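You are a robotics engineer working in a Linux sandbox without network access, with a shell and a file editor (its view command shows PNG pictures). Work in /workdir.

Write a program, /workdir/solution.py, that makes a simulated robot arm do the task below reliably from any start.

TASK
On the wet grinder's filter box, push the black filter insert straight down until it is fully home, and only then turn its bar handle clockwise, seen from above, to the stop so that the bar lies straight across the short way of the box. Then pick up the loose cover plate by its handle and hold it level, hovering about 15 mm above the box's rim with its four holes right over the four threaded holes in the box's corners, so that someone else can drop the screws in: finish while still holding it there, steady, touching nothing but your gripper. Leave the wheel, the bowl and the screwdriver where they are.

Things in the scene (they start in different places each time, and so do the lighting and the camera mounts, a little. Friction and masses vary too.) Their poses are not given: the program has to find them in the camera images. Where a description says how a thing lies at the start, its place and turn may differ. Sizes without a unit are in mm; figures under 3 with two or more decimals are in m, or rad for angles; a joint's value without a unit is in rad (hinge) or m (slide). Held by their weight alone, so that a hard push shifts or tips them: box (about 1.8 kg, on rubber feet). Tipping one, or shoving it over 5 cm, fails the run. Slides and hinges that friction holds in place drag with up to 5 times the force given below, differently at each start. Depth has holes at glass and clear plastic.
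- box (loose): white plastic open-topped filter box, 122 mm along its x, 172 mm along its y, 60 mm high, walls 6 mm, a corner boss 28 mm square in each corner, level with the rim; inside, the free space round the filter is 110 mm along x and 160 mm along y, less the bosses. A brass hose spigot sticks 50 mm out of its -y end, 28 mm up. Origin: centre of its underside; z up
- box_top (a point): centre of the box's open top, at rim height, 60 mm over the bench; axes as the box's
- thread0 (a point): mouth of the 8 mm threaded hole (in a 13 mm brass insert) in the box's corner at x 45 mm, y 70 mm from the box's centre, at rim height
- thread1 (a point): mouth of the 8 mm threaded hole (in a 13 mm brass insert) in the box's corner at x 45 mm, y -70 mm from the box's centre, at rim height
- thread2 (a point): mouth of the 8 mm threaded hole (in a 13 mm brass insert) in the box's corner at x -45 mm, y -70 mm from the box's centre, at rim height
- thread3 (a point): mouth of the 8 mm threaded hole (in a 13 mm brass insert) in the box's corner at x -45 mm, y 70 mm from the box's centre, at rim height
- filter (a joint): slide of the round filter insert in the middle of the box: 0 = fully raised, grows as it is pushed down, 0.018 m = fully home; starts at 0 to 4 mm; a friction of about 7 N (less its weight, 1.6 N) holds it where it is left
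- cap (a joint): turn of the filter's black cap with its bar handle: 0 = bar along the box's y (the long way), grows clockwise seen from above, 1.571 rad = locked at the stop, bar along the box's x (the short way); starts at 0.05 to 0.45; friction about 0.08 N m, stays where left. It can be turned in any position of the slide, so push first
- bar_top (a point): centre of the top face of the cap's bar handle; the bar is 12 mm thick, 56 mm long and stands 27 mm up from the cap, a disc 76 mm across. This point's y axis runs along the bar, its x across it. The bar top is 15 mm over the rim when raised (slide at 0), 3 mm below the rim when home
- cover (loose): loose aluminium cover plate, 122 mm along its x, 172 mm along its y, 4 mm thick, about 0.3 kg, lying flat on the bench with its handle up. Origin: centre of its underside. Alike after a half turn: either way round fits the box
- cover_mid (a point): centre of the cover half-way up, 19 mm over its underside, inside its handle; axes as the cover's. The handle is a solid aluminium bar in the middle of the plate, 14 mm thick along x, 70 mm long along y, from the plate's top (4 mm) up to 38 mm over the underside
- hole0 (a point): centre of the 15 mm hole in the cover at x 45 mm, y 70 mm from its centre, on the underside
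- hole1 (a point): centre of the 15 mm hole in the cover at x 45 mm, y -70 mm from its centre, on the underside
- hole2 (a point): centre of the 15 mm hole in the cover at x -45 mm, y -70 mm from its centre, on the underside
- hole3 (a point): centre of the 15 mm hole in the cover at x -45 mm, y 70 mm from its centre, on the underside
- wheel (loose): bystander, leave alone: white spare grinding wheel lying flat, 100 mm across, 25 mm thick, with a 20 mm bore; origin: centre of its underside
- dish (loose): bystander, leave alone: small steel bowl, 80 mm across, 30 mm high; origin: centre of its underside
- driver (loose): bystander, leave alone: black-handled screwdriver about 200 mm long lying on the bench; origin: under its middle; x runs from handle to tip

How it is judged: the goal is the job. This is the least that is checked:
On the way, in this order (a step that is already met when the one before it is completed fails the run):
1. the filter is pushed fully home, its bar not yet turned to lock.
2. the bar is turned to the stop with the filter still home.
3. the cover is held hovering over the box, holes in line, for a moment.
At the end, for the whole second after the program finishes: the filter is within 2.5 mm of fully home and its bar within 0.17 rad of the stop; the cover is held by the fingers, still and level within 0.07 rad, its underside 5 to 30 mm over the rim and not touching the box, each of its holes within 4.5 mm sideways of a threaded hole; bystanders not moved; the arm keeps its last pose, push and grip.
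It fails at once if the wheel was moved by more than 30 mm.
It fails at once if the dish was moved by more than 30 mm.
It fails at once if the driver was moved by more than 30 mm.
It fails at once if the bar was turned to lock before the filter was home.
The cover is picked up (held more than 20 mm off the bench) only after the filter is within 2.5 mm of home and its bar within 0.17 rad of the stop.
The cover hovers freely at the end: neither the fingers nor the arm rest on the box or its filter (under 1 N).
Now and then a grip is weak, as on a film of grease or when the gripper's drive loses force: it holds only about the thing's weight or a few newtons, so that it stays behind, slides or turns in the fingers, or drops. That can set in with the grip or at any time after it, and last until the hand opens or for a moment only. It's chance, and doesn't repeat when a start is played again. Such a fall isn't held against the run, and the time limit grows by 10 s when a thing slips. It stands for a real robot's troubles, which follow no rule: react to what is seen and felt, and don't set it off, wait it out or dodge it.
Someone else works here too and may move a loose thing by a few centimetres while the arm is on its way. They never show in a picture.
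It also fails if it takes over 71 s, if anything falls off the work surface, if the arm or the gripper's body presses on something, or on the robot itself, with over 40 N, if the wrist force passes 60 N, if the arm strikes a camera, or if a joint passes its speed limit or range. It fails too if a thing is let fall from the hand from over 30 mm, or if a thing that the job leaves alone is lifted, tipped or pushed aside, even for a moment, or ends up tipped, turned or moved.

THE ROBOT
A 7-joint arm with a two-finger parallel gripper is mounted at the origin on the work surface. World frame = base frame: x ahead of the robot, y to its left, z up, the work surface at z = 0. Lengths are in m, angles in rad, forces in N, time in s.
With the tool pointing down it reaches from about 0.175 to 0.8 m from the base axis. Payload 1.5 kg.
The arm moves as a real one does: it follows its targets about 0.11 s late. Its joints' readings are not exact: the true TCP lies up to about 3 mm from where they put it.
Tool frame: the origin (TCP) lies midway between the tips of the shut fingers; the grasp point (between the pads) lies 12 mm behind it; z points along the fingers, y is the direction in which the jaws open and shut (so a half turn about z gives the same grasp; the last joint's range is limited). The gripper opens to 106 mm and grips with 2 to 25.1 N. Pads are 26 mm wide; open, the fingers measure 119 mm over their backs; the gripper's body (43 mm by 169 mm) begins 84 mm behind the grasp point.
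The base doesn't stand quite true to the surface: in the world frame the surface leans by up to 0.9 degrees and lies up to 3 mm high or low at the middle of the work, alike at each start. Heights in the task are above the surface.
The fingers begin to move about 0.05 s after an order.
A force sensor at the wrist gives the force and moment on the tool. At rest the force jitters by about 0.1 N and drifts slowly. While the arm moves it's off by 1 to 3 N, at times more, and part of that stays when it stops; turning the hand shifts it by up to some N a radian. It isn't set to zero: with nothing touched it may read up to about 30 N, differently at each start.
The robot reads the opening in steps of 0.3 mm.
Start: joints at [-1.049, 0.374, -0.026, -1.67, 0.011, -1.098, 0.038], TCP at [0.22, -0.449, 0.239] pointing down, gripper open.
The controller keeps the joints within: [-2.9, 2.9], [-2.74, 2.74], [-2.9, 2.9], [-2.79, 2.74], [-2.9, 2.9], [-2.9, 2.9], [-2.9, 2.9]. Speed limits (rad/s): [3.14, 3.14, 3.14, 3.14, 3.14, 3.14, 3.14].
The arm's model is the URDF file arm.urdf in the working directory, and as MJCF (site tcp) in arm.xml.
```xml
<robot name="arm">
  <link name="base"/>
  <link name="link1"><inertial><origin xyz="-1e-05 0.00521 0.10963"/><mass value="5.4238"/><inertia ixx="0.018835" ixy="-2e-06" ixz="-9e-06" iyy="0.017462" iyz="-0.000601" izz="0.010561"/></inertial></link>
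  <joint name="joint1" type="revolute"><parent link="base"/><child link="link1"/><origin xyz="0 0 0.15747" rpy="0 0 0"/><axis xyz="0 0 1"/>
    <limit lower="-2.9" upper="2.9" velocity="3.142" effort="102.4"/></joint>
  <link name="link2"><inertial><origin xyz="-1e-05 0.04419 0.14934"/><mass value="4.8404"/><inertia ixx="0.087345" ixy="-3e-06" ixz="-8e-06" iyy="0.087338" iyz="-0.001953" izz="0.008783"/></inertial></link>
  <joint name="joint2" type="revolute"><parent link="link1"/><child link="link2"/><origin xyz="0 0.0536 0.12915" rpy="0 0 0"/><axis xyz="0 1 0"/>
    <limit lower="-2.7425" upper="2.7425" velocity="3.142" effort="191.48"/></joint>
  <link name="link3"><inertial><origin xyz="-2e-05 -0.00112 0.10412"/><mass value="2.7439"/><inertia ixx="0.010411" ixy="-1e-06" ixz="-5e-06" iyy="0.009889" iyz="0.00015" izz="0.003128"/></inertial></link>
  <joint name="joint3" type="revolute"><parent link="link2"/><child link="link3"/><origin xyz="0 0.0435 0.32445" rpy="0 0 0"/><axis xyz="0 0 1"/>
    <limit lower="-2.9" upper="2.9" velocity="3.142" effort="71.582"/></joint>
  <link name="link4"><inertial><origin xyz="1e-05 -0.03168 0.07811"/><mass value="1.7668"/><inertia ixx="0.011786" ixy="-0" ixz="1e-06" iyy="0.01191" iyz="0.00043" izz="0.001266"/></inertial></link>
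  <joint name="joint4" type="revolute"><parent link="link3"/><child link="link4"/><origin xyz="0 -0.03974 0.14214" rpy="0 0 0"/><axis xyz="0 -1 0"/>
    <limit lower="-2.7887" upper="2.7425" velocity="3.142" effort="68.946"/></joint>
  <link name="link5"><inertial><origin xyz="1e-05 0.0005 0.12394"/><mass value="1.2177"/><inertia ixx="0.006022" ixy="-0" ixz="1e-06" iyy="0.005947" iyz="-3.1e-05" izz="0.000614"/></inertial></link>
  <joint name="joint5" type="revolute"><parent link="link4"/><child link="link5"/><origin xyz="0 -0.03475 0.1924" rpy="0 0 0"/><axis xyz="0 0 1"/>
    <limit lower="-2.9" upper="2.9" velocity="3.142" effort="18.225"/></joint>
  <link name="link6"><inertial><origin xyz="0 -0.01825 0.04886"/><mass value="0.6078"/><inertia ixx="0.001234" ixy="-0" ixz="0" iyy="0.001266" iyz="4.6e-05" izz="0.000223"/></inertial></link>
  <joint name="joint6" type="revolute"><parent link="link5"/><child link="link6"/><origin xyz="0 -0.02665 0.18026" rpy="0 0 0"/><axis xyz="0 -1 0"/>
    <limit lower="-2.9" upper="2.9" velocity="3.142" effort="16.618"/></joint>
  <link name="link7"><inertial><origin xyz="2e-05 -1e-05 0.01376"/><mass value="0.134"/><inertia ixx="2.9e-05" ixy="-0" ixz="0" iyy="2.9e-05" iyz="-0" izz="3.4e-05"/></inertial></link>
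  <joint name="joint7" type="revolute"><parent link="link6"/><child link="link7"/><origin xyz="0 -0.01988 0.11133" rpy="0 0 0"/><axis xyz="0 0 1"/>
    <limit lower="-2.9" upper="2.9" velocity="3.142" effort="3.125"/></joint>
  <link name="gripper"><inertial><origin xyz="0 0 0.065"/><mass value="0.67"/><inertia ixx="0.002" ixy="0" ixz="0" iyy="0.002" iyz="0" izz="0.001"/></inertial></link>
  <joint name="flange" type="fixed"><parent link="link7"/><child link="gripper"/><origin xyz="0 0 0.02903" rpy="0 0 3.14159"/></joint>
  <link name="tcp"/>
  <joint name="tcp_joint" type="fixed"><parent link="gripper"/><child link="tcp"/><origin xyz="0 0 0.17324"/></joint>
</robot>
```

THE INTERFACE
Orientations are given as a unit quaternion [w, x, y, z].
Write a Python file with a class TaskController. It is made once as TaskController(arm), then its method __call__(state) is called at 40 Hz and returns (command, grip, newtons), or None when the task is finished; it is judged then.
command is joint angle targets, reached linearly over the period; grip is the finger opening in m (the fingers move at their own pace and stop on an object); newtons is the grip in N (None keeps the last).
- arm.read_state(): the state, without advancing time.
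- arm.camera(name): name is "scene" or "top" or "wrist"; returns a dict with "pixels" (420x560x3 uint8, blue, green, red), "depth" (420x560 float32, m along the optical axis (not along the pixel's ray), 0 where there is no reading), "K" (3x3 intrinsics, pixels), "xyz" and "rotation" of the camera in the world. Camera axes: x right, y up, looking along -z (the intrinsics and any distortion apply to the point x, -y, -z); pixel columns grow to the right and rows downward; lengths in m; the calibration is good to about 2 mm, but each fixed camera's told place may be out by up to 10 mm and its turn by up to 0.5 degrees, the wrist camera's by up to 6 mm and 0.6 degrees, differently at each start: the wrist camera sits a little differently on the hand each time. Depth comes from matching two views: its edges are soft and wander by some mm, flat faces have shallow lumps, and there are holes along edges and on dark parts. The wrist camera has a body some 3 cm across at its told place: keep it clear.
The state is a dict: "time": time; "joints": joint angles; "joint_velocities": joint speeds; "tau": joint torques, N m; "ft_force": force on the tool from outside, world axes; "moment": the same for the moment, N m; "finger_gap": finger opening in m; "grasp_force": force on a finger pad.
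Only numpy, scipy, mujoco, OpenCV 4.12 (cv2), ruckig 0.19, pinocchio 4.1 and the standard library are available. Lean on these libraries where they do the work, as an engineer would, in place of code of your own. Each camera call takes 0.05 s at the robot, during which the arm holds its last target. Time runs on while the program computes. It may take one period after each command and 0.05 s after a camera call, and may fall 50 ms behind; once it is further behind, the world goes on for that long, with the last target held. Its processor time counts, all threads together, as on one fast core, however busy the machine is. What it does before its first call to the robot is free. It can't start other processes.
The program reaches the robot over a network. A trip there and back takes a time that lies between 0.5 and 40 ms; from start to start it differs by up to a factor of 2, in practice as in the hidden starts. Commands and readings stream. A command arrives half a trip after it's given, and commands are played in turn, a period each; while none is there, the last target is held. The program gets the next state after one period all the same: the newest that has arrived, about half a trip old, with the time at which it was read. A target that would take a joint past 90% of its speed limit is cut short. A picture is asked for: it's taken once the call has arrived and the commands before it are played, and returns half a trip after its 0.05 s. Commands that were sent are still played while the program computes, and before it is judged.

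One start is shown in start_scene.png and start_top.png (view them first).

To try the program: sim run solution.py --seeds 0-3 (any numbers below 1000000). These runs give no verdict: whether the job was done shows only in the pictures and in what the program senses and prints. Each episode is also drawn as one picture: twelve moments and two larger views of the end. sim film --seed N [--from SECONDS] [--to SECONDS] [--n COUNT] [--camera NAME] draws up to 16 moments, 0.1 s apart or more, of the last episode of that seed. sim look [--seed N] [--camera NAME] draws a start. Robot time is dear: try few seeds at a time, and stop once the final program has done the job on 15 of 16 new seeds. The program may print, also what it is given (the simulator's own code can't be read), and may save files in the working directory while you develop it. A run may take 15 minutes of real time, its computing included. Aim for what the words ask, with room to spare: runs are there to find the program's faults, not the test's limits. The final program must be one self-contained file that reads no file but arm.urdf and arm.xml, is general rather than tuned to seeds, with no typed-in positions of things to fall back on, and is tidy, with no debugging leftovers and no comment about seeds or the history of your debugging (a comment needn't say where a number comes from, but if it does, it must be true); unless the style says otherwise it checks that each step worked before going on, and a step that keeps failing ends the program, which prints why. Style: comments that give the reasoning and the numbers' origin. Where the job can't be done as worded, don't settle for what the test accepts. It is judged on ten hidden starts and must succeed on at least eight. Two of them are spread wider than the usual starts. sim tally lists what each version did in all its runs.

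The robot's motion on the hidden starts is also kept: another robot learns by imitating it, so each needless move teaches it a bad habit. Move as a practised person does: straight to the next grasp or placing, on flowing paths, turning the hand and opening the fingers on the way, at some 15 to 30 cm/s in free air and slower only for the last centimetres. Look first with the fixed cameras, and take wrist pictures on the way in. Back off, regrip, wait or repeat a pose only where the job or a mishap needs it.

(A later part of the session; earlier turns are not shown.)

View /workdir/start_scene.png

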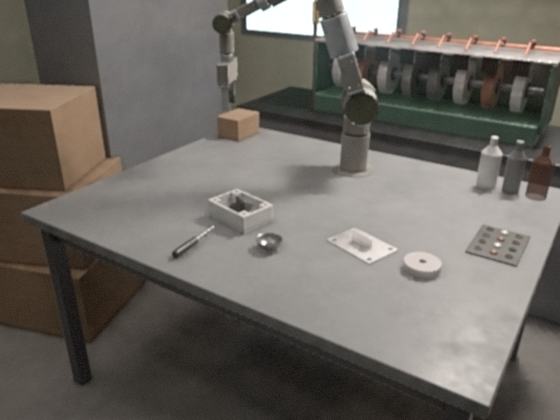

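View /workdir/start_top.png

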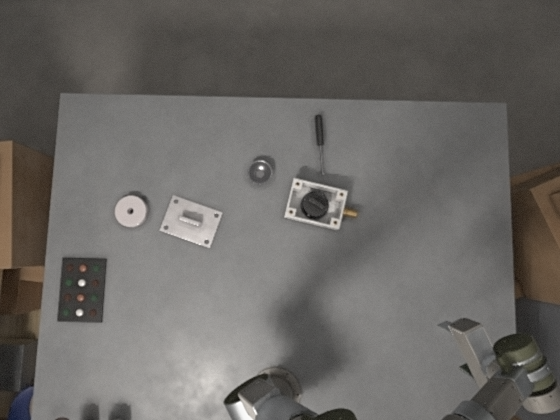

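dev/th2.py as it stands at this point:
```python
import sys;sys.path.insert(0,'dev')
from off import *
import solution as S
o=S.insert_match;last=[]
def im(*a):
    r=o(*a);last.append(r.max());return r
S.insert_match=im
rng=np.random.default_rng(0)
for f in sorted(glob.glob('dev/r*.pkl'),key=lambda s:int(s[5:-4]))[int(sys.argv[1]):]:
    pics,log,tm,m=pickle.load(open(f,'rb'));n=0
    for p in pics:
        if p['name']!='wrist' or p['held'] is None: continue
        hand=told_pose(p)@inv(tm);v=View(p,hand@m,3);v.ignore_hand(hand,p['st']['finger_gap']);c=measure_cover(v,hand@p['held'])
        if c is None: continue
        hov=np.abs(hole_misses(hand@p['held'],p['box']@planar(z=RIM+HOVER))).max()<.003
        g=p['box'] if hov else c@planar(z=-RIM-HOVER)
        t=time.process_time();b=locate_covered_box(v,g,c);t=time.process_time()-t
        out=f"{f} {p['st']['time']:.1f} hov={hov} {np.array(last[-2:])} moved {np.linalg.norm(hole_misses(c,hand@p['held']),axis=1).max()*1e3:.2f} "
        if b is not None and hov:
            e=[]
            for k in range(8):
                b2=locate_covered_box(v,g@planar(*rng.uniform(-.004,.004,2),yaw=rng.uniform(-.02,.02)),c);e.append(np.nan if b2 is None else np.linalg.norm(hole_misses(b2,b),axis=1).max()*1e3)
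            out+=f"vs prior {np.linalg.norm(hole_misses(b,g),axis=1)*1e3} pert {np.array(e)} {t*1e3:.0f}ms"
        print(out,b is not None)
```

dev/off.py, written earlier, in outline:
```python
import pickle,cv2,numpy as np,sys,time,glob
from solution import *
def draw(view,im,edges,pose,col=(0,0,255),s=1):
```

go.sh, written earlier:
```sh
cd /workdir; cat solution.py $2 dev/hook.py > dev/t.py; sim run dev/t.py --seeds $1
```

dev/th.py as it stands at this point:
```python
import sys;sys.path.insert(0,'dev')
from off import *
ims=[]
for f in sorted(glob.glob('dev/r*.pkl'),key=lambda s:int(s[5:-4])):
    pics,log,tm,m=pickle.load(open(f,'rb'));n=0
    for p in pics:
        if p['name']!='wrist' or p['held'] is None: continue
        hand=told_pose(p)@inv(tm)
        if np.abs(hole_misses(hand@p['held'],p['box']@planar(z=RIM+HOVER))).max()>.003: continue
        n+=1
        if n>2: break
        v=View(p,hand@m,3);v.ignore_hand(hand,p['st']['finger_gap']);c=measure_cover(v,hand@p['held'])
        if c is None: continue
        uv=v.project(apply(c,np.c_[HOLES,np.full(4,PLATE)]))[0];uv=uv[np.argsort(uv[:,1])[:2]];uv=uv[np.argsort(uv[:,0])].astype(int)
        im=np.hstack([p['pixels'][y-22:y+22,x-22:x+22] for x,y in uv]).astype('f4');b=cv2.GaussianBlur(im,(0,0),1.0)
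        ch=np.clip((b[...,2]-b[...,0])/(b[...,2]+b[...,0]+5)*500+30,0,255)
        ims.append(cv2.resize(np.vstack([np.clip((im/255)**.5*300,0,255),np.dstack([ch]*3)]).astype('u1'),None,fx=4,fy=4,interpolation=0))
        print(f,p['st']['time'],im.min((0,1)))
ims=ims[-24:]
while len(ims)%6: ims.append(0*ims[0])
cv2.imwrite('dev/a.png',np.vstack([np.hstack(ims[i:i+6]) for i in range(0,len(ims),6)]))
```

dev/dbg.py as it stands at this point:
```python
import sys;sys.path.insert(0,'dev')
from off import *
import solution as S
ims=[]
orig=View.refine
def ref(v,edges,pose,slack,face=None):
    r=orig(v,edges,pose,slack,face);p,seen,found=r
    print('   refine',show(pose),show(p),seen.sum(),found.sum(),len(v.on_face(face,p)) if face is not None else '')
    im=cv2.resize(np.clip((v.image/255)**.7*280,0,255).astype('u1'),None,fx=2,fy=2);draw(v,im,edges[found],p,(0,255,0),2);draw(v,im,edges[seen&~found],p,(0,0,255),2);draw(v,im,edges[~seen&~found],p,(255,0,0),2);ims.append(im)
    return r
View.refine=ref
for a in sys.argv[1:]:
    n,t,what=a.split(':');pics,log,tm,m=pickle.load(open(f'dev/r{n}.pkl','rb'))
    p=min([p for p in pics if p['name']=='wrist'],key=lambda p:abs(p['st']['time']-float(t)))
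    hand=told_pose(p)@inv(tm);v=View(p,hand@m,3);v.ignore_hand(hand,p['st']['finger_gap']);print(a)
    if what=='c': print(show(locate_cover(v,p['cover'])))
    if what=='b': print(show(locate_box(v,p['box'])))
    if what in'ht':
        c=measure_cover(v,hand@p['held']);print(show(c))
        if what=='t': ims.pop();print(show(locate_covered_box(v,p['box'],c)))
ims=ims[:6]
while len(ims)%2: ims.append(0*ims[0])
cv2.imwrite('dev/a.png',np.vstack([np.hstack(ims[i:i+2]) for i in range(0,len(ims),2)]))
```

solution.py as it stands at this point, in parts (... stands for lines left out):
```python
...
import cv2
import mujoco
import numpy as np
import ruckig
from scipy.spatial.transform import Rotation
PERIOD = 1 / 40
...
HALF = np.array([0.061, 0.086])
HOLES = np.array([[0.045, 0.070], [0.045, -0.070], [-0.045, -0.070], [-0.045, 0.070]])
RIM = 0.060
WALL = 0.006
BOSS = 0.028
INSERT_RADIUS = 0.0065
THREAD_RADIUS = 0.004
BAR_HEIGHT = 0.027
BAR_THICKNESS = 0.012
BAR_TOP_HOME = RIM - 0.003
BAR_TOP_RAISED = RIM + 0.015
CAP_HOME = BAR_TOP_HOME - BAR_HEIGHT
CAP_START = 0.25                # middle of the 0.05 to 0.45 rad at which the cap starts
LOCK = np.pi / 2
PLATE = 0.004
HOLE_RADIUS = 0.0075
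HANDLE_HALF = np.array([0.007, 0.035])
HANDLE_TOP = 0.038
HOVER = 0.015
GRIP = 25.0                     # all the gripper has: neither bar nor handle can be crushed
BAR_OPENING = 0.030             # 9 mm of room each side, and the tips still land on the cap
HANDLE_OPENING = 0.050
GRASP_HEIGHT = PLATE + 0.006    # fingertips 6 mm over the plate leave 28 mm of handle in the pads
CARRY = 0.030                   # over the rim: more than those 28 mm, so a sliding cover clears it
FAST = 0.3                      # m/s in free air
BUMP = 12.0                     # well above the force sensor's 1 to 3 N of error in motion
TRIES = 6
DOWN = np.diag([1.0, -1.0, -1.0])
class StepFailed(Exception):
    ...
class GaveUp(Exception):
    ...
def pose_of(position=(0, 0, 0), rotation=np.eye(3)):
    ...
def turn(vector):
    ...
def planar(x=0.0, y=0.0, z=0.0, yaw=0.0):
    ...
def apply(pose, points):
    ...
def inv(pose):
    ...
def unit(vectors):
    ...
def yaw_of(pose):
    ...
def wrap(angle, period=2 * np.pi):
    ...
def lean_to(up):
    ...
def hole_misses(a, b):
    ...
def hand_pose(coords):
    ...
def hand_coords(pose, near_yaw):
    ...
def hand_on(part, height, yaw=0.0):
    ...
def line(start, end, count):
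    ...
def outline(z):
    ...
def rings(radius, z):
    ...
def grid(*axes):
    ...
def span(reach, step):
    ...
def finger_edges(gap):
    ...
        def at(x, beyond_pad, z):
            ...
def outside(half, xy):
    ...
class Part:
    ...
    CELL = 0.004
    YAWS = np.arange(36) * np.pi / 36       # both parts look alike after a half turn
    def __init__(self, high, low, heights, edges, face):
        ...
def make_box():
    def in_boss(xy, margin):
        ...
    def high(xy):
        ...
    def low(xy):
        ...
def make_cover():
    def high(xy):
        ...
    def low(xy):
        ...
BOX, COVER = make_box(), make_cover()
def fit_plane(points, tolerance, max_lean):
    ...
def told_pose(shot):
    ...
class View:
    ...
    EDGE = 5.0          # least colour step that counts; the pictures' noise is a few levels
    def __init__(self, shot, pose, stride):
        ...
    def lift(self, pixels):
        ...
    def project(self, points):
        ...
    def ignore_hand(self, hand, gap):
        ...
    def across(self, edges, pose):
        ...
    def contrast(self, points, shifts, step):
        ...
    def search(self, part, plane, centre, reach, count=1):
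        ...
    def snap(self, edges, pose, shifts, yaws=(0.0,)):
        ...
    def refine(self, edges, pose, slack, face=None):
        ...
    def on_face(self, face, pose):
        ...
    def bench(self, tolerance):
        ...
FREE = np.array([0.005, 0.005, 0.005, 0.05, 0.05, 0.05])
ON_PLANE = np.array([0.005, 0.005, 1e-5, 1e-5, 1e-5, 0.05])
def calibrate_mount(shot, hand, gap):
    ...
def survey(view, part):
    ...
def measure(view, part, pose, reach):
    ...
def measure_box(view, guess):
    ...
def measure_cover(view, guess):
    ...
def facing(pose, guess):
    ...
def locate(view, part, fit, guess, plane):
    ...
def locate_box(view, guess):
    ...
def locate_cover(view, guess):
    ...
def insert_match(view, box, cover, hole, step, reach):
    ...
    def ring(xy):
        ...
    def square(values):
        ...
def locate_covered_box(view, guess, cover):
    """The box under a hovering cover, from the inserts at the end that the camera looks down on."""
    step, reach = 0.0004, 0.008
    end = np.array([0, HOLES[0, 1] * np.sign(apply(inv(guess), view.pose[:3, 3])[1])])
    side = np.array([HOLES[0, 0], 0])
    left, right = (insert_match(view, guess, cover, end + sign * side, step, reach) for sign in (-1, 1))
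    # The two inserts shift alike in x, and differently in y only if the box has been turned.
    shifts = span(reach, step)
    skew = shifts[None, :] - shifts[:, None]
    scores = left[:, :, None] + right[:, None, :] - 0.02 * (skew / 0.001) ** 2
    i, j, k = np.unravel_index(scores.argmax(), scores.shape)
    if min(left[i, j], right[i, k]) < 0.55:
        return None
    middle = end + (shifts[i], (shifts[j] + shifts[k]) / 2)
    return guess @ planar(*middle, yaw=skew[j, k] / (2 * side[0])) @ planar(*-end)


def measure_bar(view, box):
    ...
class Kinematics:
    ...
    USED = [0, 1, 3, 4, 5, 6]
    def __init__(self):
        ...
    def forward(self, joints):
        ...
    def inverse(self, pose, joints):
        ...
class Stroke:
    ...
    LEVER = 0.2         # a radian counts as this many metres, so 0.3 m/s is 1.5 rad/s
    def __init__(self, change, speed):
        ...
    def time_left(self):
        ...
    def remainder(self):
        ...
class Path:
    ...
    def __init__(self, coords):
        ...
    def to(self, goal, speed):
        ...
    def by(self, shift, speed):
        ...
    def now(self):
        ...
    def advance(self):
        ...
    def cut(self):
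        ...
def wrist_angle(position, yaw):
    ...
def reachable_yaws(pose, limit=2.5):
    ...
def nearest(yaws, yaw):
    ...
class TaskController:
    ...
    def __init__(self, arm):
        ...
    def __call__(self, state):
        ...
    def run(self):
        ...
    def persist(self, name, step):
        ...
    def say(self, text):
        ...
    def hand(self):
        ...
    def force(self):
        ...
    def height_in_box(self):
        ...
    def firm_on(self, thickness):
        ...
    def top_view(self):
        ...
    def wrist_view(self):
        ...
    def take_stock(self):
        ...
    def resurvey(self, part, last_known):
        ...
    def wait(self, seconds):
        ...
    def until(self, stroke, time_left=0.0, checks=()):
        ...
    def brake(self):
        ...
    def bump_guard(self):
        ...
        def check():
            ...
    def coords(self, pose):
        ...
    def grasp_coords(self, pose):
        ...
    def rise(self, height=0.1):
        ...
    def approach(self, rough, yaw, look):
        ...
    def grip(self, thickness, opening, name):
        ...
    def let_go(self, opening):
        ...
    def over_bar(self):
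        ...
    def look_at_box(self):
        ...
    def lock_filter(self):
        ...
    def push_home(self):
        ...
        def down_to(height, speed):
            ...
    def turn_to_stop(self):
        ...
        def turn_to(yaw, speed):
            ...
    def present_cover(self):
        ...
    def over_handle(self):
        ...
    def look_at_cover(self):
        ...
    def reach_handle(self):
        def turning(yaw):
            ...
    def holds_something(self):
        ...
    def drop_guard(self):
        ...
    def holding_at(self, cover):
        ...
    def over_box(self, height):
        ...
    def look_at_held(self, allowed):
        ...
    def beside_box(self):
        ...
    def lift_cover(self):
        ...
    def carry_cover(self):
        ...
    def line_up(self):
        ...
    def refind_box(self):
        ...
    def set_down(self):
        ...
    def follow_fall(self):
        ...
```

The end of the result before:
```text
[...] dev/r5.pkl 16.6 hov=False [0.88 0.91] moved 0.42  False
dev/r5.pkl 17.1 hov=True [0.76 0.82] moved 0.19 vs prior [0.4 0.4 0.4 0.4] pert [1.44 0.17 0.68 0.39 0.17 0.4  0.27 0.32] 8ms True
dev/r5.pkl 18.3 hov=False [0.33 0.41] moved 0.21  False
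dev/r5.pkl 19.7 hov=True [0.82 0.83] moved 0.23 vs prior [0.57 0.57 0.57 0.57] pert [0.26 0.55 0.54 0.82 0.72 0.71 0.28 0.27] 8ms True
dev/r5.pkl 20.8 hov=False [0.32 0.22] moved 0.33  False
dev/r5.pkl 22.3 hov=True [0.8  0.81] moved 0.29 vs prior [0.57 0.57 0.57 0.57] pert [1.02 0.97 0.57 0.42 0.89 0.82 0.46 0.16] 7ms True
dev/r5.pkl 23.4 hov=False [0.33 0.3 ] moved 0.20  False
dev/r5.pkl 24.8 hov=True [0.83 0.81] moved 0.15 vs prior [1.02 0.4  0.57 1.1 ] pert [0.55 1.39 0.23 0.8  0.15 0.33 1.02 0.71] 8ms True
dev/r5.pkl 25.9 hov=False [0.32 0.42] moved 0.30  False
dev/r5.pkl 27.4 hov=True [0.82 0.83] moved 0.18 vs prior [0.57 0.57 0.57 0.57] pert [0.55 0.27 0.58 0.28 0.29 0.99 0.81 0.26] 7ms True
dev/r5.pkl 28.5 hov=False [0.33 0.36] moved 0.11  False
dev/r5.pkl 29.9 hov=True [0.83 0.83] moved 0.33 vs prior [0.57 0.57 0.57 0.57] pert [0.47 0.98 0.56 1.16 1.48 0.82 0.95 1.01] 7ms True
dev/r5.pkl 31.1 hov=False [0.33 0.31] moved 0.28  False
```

```bash
cd /workdir; sed -i 's/< 0.55:$/< 0.6:      # inserts scored over 0.75 in trials, bare bench under 0.5/; s/- 0.02 \* (skew/- 0.01 * (skew/' solution.py; bash dev/go.sh 9-16
```

```text
seed 9: ran (16.19 s, 0.12 s of it while the program computed)
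  peaks (forces smoothed over 0.04 s; joint_speed as a share of its limit): {'wrist_N': 24.45, 'joint_speed': 0.45}; upsets: ['cover was moved 22 mm at 8.9 s']
  printed:
      4.2 s  filter pushed home against 11 N
      6.9 s  filter home and locked: bar at 1.61 rad, 3.9 mm below the rim
     14.8 s  cover held 15.7 mm over the rim, holes within 1.2 mm
    log 6
seed 10: ran (19.47 s, 0.12 s of it while the program computed)
  peaks (forces smoothed over 0.04 s; joint_speed as a share of its limit): {'wrist_N': 19.67, 'joint_speed': 0.45}
  printed:
      5.4 s  filter pushed home against 7 N
      8.1 s  filter home and locked: bar at 1.58 rad, 3.9 mm below the rim
     15.5 s  no inserts show through the holes: looking for the box
     18.1 s  the inserts are too dark to see: going by the look from the side
     18.1 s  cover held 15.8 mm over the rim, holes within 1.4 mm
    log 9
seed 11: ran (15.67 s, 0.11 s of it while the program computed)
  peaks (forces smoothed over 0.04 s; joint_speed as a share of its limit): {'wrist_N': 19.18, 'joint_speed': 0.47}
  printed:
      5.3 s  filter pushed home against 8 N
      8.0 s  filter home and locked: bar at 1.64 rad, 4.1 mm below the rim
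     14.3 s  cover held 15.3 mm over the rim, holes within 0.4 mm
    log 8
seed 12: ran (16.92 s, 0.11 s of it while the program computed)
  peaks (forces smoothed over 0.04 s; joint_speed as a share of its limit): {'wrist_N': 23.1, 'joint_speed': 0.45}
  printed:
      4.9 s  filter pushed home against 11 N
      7.5 s  filter home and locked: bar at 1.58 rad, 3.3 mm below the rim
     15.5 s  cover held 15.3 mm over the rim, holes within 0.4 mm
    log 7
seed 13: ran (14.9 s, 0.1 s of it while the program computed)
  peaks (forces smoothed over 0.04 s; joint_speed as a share of its limit): {'wrist_N': 25.33, 'joint_speed': 0.56}; upsets: ['cover was moved 32 mm at 8.0 s']
  printed:
      4.5 s  filter pushed home against 9 N
      7.2 s  filter home and locked: bar at 1.54 rad, 3.2 mm below the rim
     13.5 s  cover held 15.2 mm over the rim, holes within 1.3 mm
    log 10
seed 14: ran (16.16 s, 0.1 s of it while the program computed)
  peaks (forces smoothed over 0.04 s; joint_speed as a share of its limit): {'wrist_N': 23.93, 'joint_speed': 0.45}
  printed:
      4.2 s  filter pushed home against 11 N
      6.8 s  filter home and locked: bar at 1.57 rad, 3.4 mm below the rim
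     14.8 s  cover held 15.5 mm over the rim, holes within 0.5 mm
    log 11
seed 15: ran (17.47 s, 0.1 s of it while the program computed)
  peaks (forces smoothed over 0.04 s; joint_speed as a share of its limit): {'wrist_N': 23.04, 'joint_speed': 0.45}
  printed:
      5.7 s  filter pushed home against 11 N
      8.3 s  filter home and locked: bar at 1.60 rad, 3.8 mm below the rim
     16.1 s  cover held 15.5 mm over the rim, holes within 0.7 mm
    log 13
seed 16: ran (16.57 s, 0.07 s of it while the program computed)
  peaks (forces smoothed over 0.04 s; joint_speed as a share of its limit): {'wrist_N': 23.38, 'joint_speed': 0.5}; upsets: ['cover was moved 20 mm at 8.7 s']
  printed:
      4.8 s  filter pushed home against 11 N
      7.6 s  filter home and locked: bar at 1.59 rad, 3.0 mm below the rim
     15.2 s  cover held 14.4 mm over the rim, holes within 0.5 mm
    log 12
seed 9 drawn, picture: /workdir/pics/film_23_9.png
seed 10 drawn, picture: /workdir/pics/film_23_10.png
seed 11 drawn, picture: /workdir/pics/film_23_11.png
seed 12 drawn, picture: /workdir/pics/film_23_12.png
seed 13 drawn, picture: /workdir/pics/film_23_13.png
seed 14 drawn, picture: /workdir/pics/film_23_14.png
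seed 15 drawn, picture: /workdir/pics/film_23_15.png
seed 16 drawn, picture: /workdir/pics/film_23_16.png
8 run
```

```bash
cd /workdir; export OMP_NUM_THREADS=1; python3 dev/th2.py 6; python3 dev/th.py >/dev/null; cat > dev/bar.py <<'E'
import sys;sys.path.insert(0,'dev')
from off import *
ims=[]
for f in sorted(glob.glob('dev/r*.pkl'),key=lambda s:int(s[5:-4]))[2:]:
    pics,log,tm,m=pickle.load(open(f,'rb'));out=[]
    for k,p in enumerate([p for p in pics if p['name']=='wrist'][1:4]):
        hand=told_pose(p)@inv(tm);v=View(p,hand@m,3);v.ignore_hand(hand,p['st']['finger_gap']);b=locate_box(v,p['box'])
        r=None if b is None else measure_bar(v,b);out.append(None if r is None else np.array([r[0],r[1]*1e3]))
        if k==2:
            L=apply(inv(b),v.points);L=L[(abs(L[:,:2])<.045).all(1)];im=np.zeros((270,270,3),'u1')
            col=cv2.applyColorMap(np.clip((L[:,2]-.025)/.045*255,0,255).astype('u1')[:,None],cv2.COLORMAP_TURBO)[:,0]
            for q,c in zip(L,col): cv2.circle(im,(int(135+q[0]*3000),int(135-q[1]*3000)),1,c.tolist(),-1)
            ims.append(im)
    print(f,*out)
ims=ims[-12:];cv2.imwrite('dev/b.png',np.vstack([np.hstack(ims[:6]),np.hstack(ims[6:])]))
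E
python3 dev/bar.py; cat > dev/sp.py <<'E'
import sys;sys.path.insert(0,'dev')
from off import *
ims=[]
for n in sys.argv[1:]:
    pics,log,tm,m=pickle.load(open(f'dev/r{n}.pkl','rb'));t=np.array([l[0]['time'] for l in log]);H=[kin.forward(l[0]['joints']) for l in log]
    P=np.array([h[:3,3] for h in H]);y=np.unwrap([yaw_of(h) for h in H]);dt=np.maximum(np.diff(t),1e-3)
    v=np.linalg.norm(np.diff(P,axis=0),axis=1)/dt;w=abs(np.diff(y))/dt;im=np.full((330,2000,3),255,'u1');sx=2000/max(t[-1],16)
    for g in(0,.1,.2,.3): cv2.line(im,(0,int(320-g*800)),(2000,int(320-g*800)),(220,220,220))
    for s in range(40): cv2.putText(im,str(s),(int(s*sx),12),0,.4,(0,0,0))
    for p in pics: cv2.line(im,(int(p['st']['time']*sx),0),(int(p['st']['time']*sx),330),(200,200,0))
    for a,c in((v,(0,0,255)),(w*.2,(0,160,0)),(P[1:,2],(255,0,0))): cv2.polylines(im,[np.c_[t[1:]*sx,320-a*800].astype('i4')],False,c,1,cv2.LINE_AA)
    ims.append(im)
cv2.imwrite('dev/c.png',np.vstack(ims))
E
python3 dev/sp.py 6 10 13
```

View /workdir/dev/a.png

View /workdir/dev/b.png

View /workdir/dev/c.png

```text
dev/r6.pkl 12.2 hov=False [0.37 0.36] moved 0.38  False
dev/r6.pkl 14.8 hov=True [0.79 0.81] moved 0.30 vs prior [0.46 0.57 0.4  0.22] pert [0.36 1.06 0.76 0.32 0.47 0.36 0.23 0.76] 8ms True
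dev/r7.pkl 12.3 hov=False [0.31 0.39] moved 0.73  False
dev/r7.pkl 15.5 hov=True [0.87 0.87] moved 0.46 vs prior [0.57 0.57 0.57 0.57] pert [0.52 0.37 0.36 0.31 0.67 0.38 0.12 0.21] 8ms True
dev/r8.pkl 12.1 hov=False [0.37 0.42] moved 1.12  False
dev/r8.pkl 14.3 hov=True [0.82 0.9 ] moved 0.29 vs prior [0.89 0.89 0.89 0.89] pert [0.51 0.85 0.44 0.66 0.63 0.43 0.21 0.52] 8ms True
dev/r9.pkl 12.7 hov=False [0.5  0.34] moved 0.73  False
dev/r9.pkl 15.5 hov=True [0.64 0.9 ] moved 0.57  False
dev/r9.pkl 16.6 hov=False [0.44 0.42] moved 0.26  False
dev/r9.pkl 18.1 hov=True [0.67 0.9 ] moved 0.37  False
dev/r10.pkl 11.3 hov=False [0.43 0.43] moved 0.84  False
dev/r10.pkl 13.5 hov=True [0.91 0.84] moved 0.54 vs prior [0.57 0.57 0.57 0.57] pert [0.09 0.42 0.29 0.32 0.33 0.11 0.43 0.82] 7ms True
dev/r11.pkl 11.8 hov=False [0.36 0.26] moved 0.58  False
dev/r11.pkl 14.8 hov=True [0.86 0.86] moved 0.31 vs prior [0.4 0.4 0.4 0.4] pert [0.4  0.28 0.29 0.71 0.18 0.29 0.56 0.67] 7ms True
dev/r12.pkl 11.9 hov=False [0.41 0.3 ] moved 0.86  False
dev/r12.pkl 14.6 hov=True [0.91 0.81] moved 1.11 vs prior [0.57 0.46 0.83 0.89] pert [1.12 0.21 0.24 0.5  0.4  0.26 0.43 0.67] 8ms True
dev/r12.pkl 15.2 hov=True [0.88 0.75] moved 0.25 vs prior [0. 0. 0. 0.] pert [0.12 0.71 0.23 0.77 0.28 0.52 0.96 1.12] 8ms True
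dev/r13.pkl 13.1 hov=False [0.26 0.26] moved 0.44  False
dev/r13.pkl 16.1 hov=True [0.88 0.91] moved 0.62 vs prior [0.4 0.4 0.4 0.4] pert [0.5  0.92 0.4  0.26 0.51 0.78 0.28 0.31] 9ms True
dev/r2.pkl [ 0.17 72.81] [ 0.17 72.83] [ 1.57 57.  ]
dev/r3.pkl [ 0.07 73.98] [ 0.07 74.22] [ 1.57 56.65]
dev/r4.pkl [ 0.15 73.09] [ 0.13 73.14] [ 1.61 57.12]
dev/r5.pkl [ 0.25 73.05] [ 0.24 73.02] [ 1.61 56.13]
dev/r6.pkl [ 0.25 73.05] [ 0.24 73.02] [ 1.61 56.13]
dev/r7.pkl [ 0.03 71.14] [ 0.04 71.34] [ 1.58 56.73]
dev/r8.pkl [ 0.19 72.22] [ 0.19 72.72] [ 1.64 55.93]
dev/r9.pkl [ 0.36 70.35] [ 0.4 70.5] [ 1.58 56.08]
dev/r10.pkl [ 0.16 70.43] [ 0.16 70.79] [ 1.54 56.8 ]
dev/r11.pkl [ 0.34 72.32] [ 0.34 72.27] [ 1.57 56.64]
dev/r12.pkl [ 0.13 71.36] [ 0.12 71.53] [ 1.59 56.95]
dev/r13.pkl [ 0.36 70.67] [ 0.36 71.43] [ 1.6  56.19]
```

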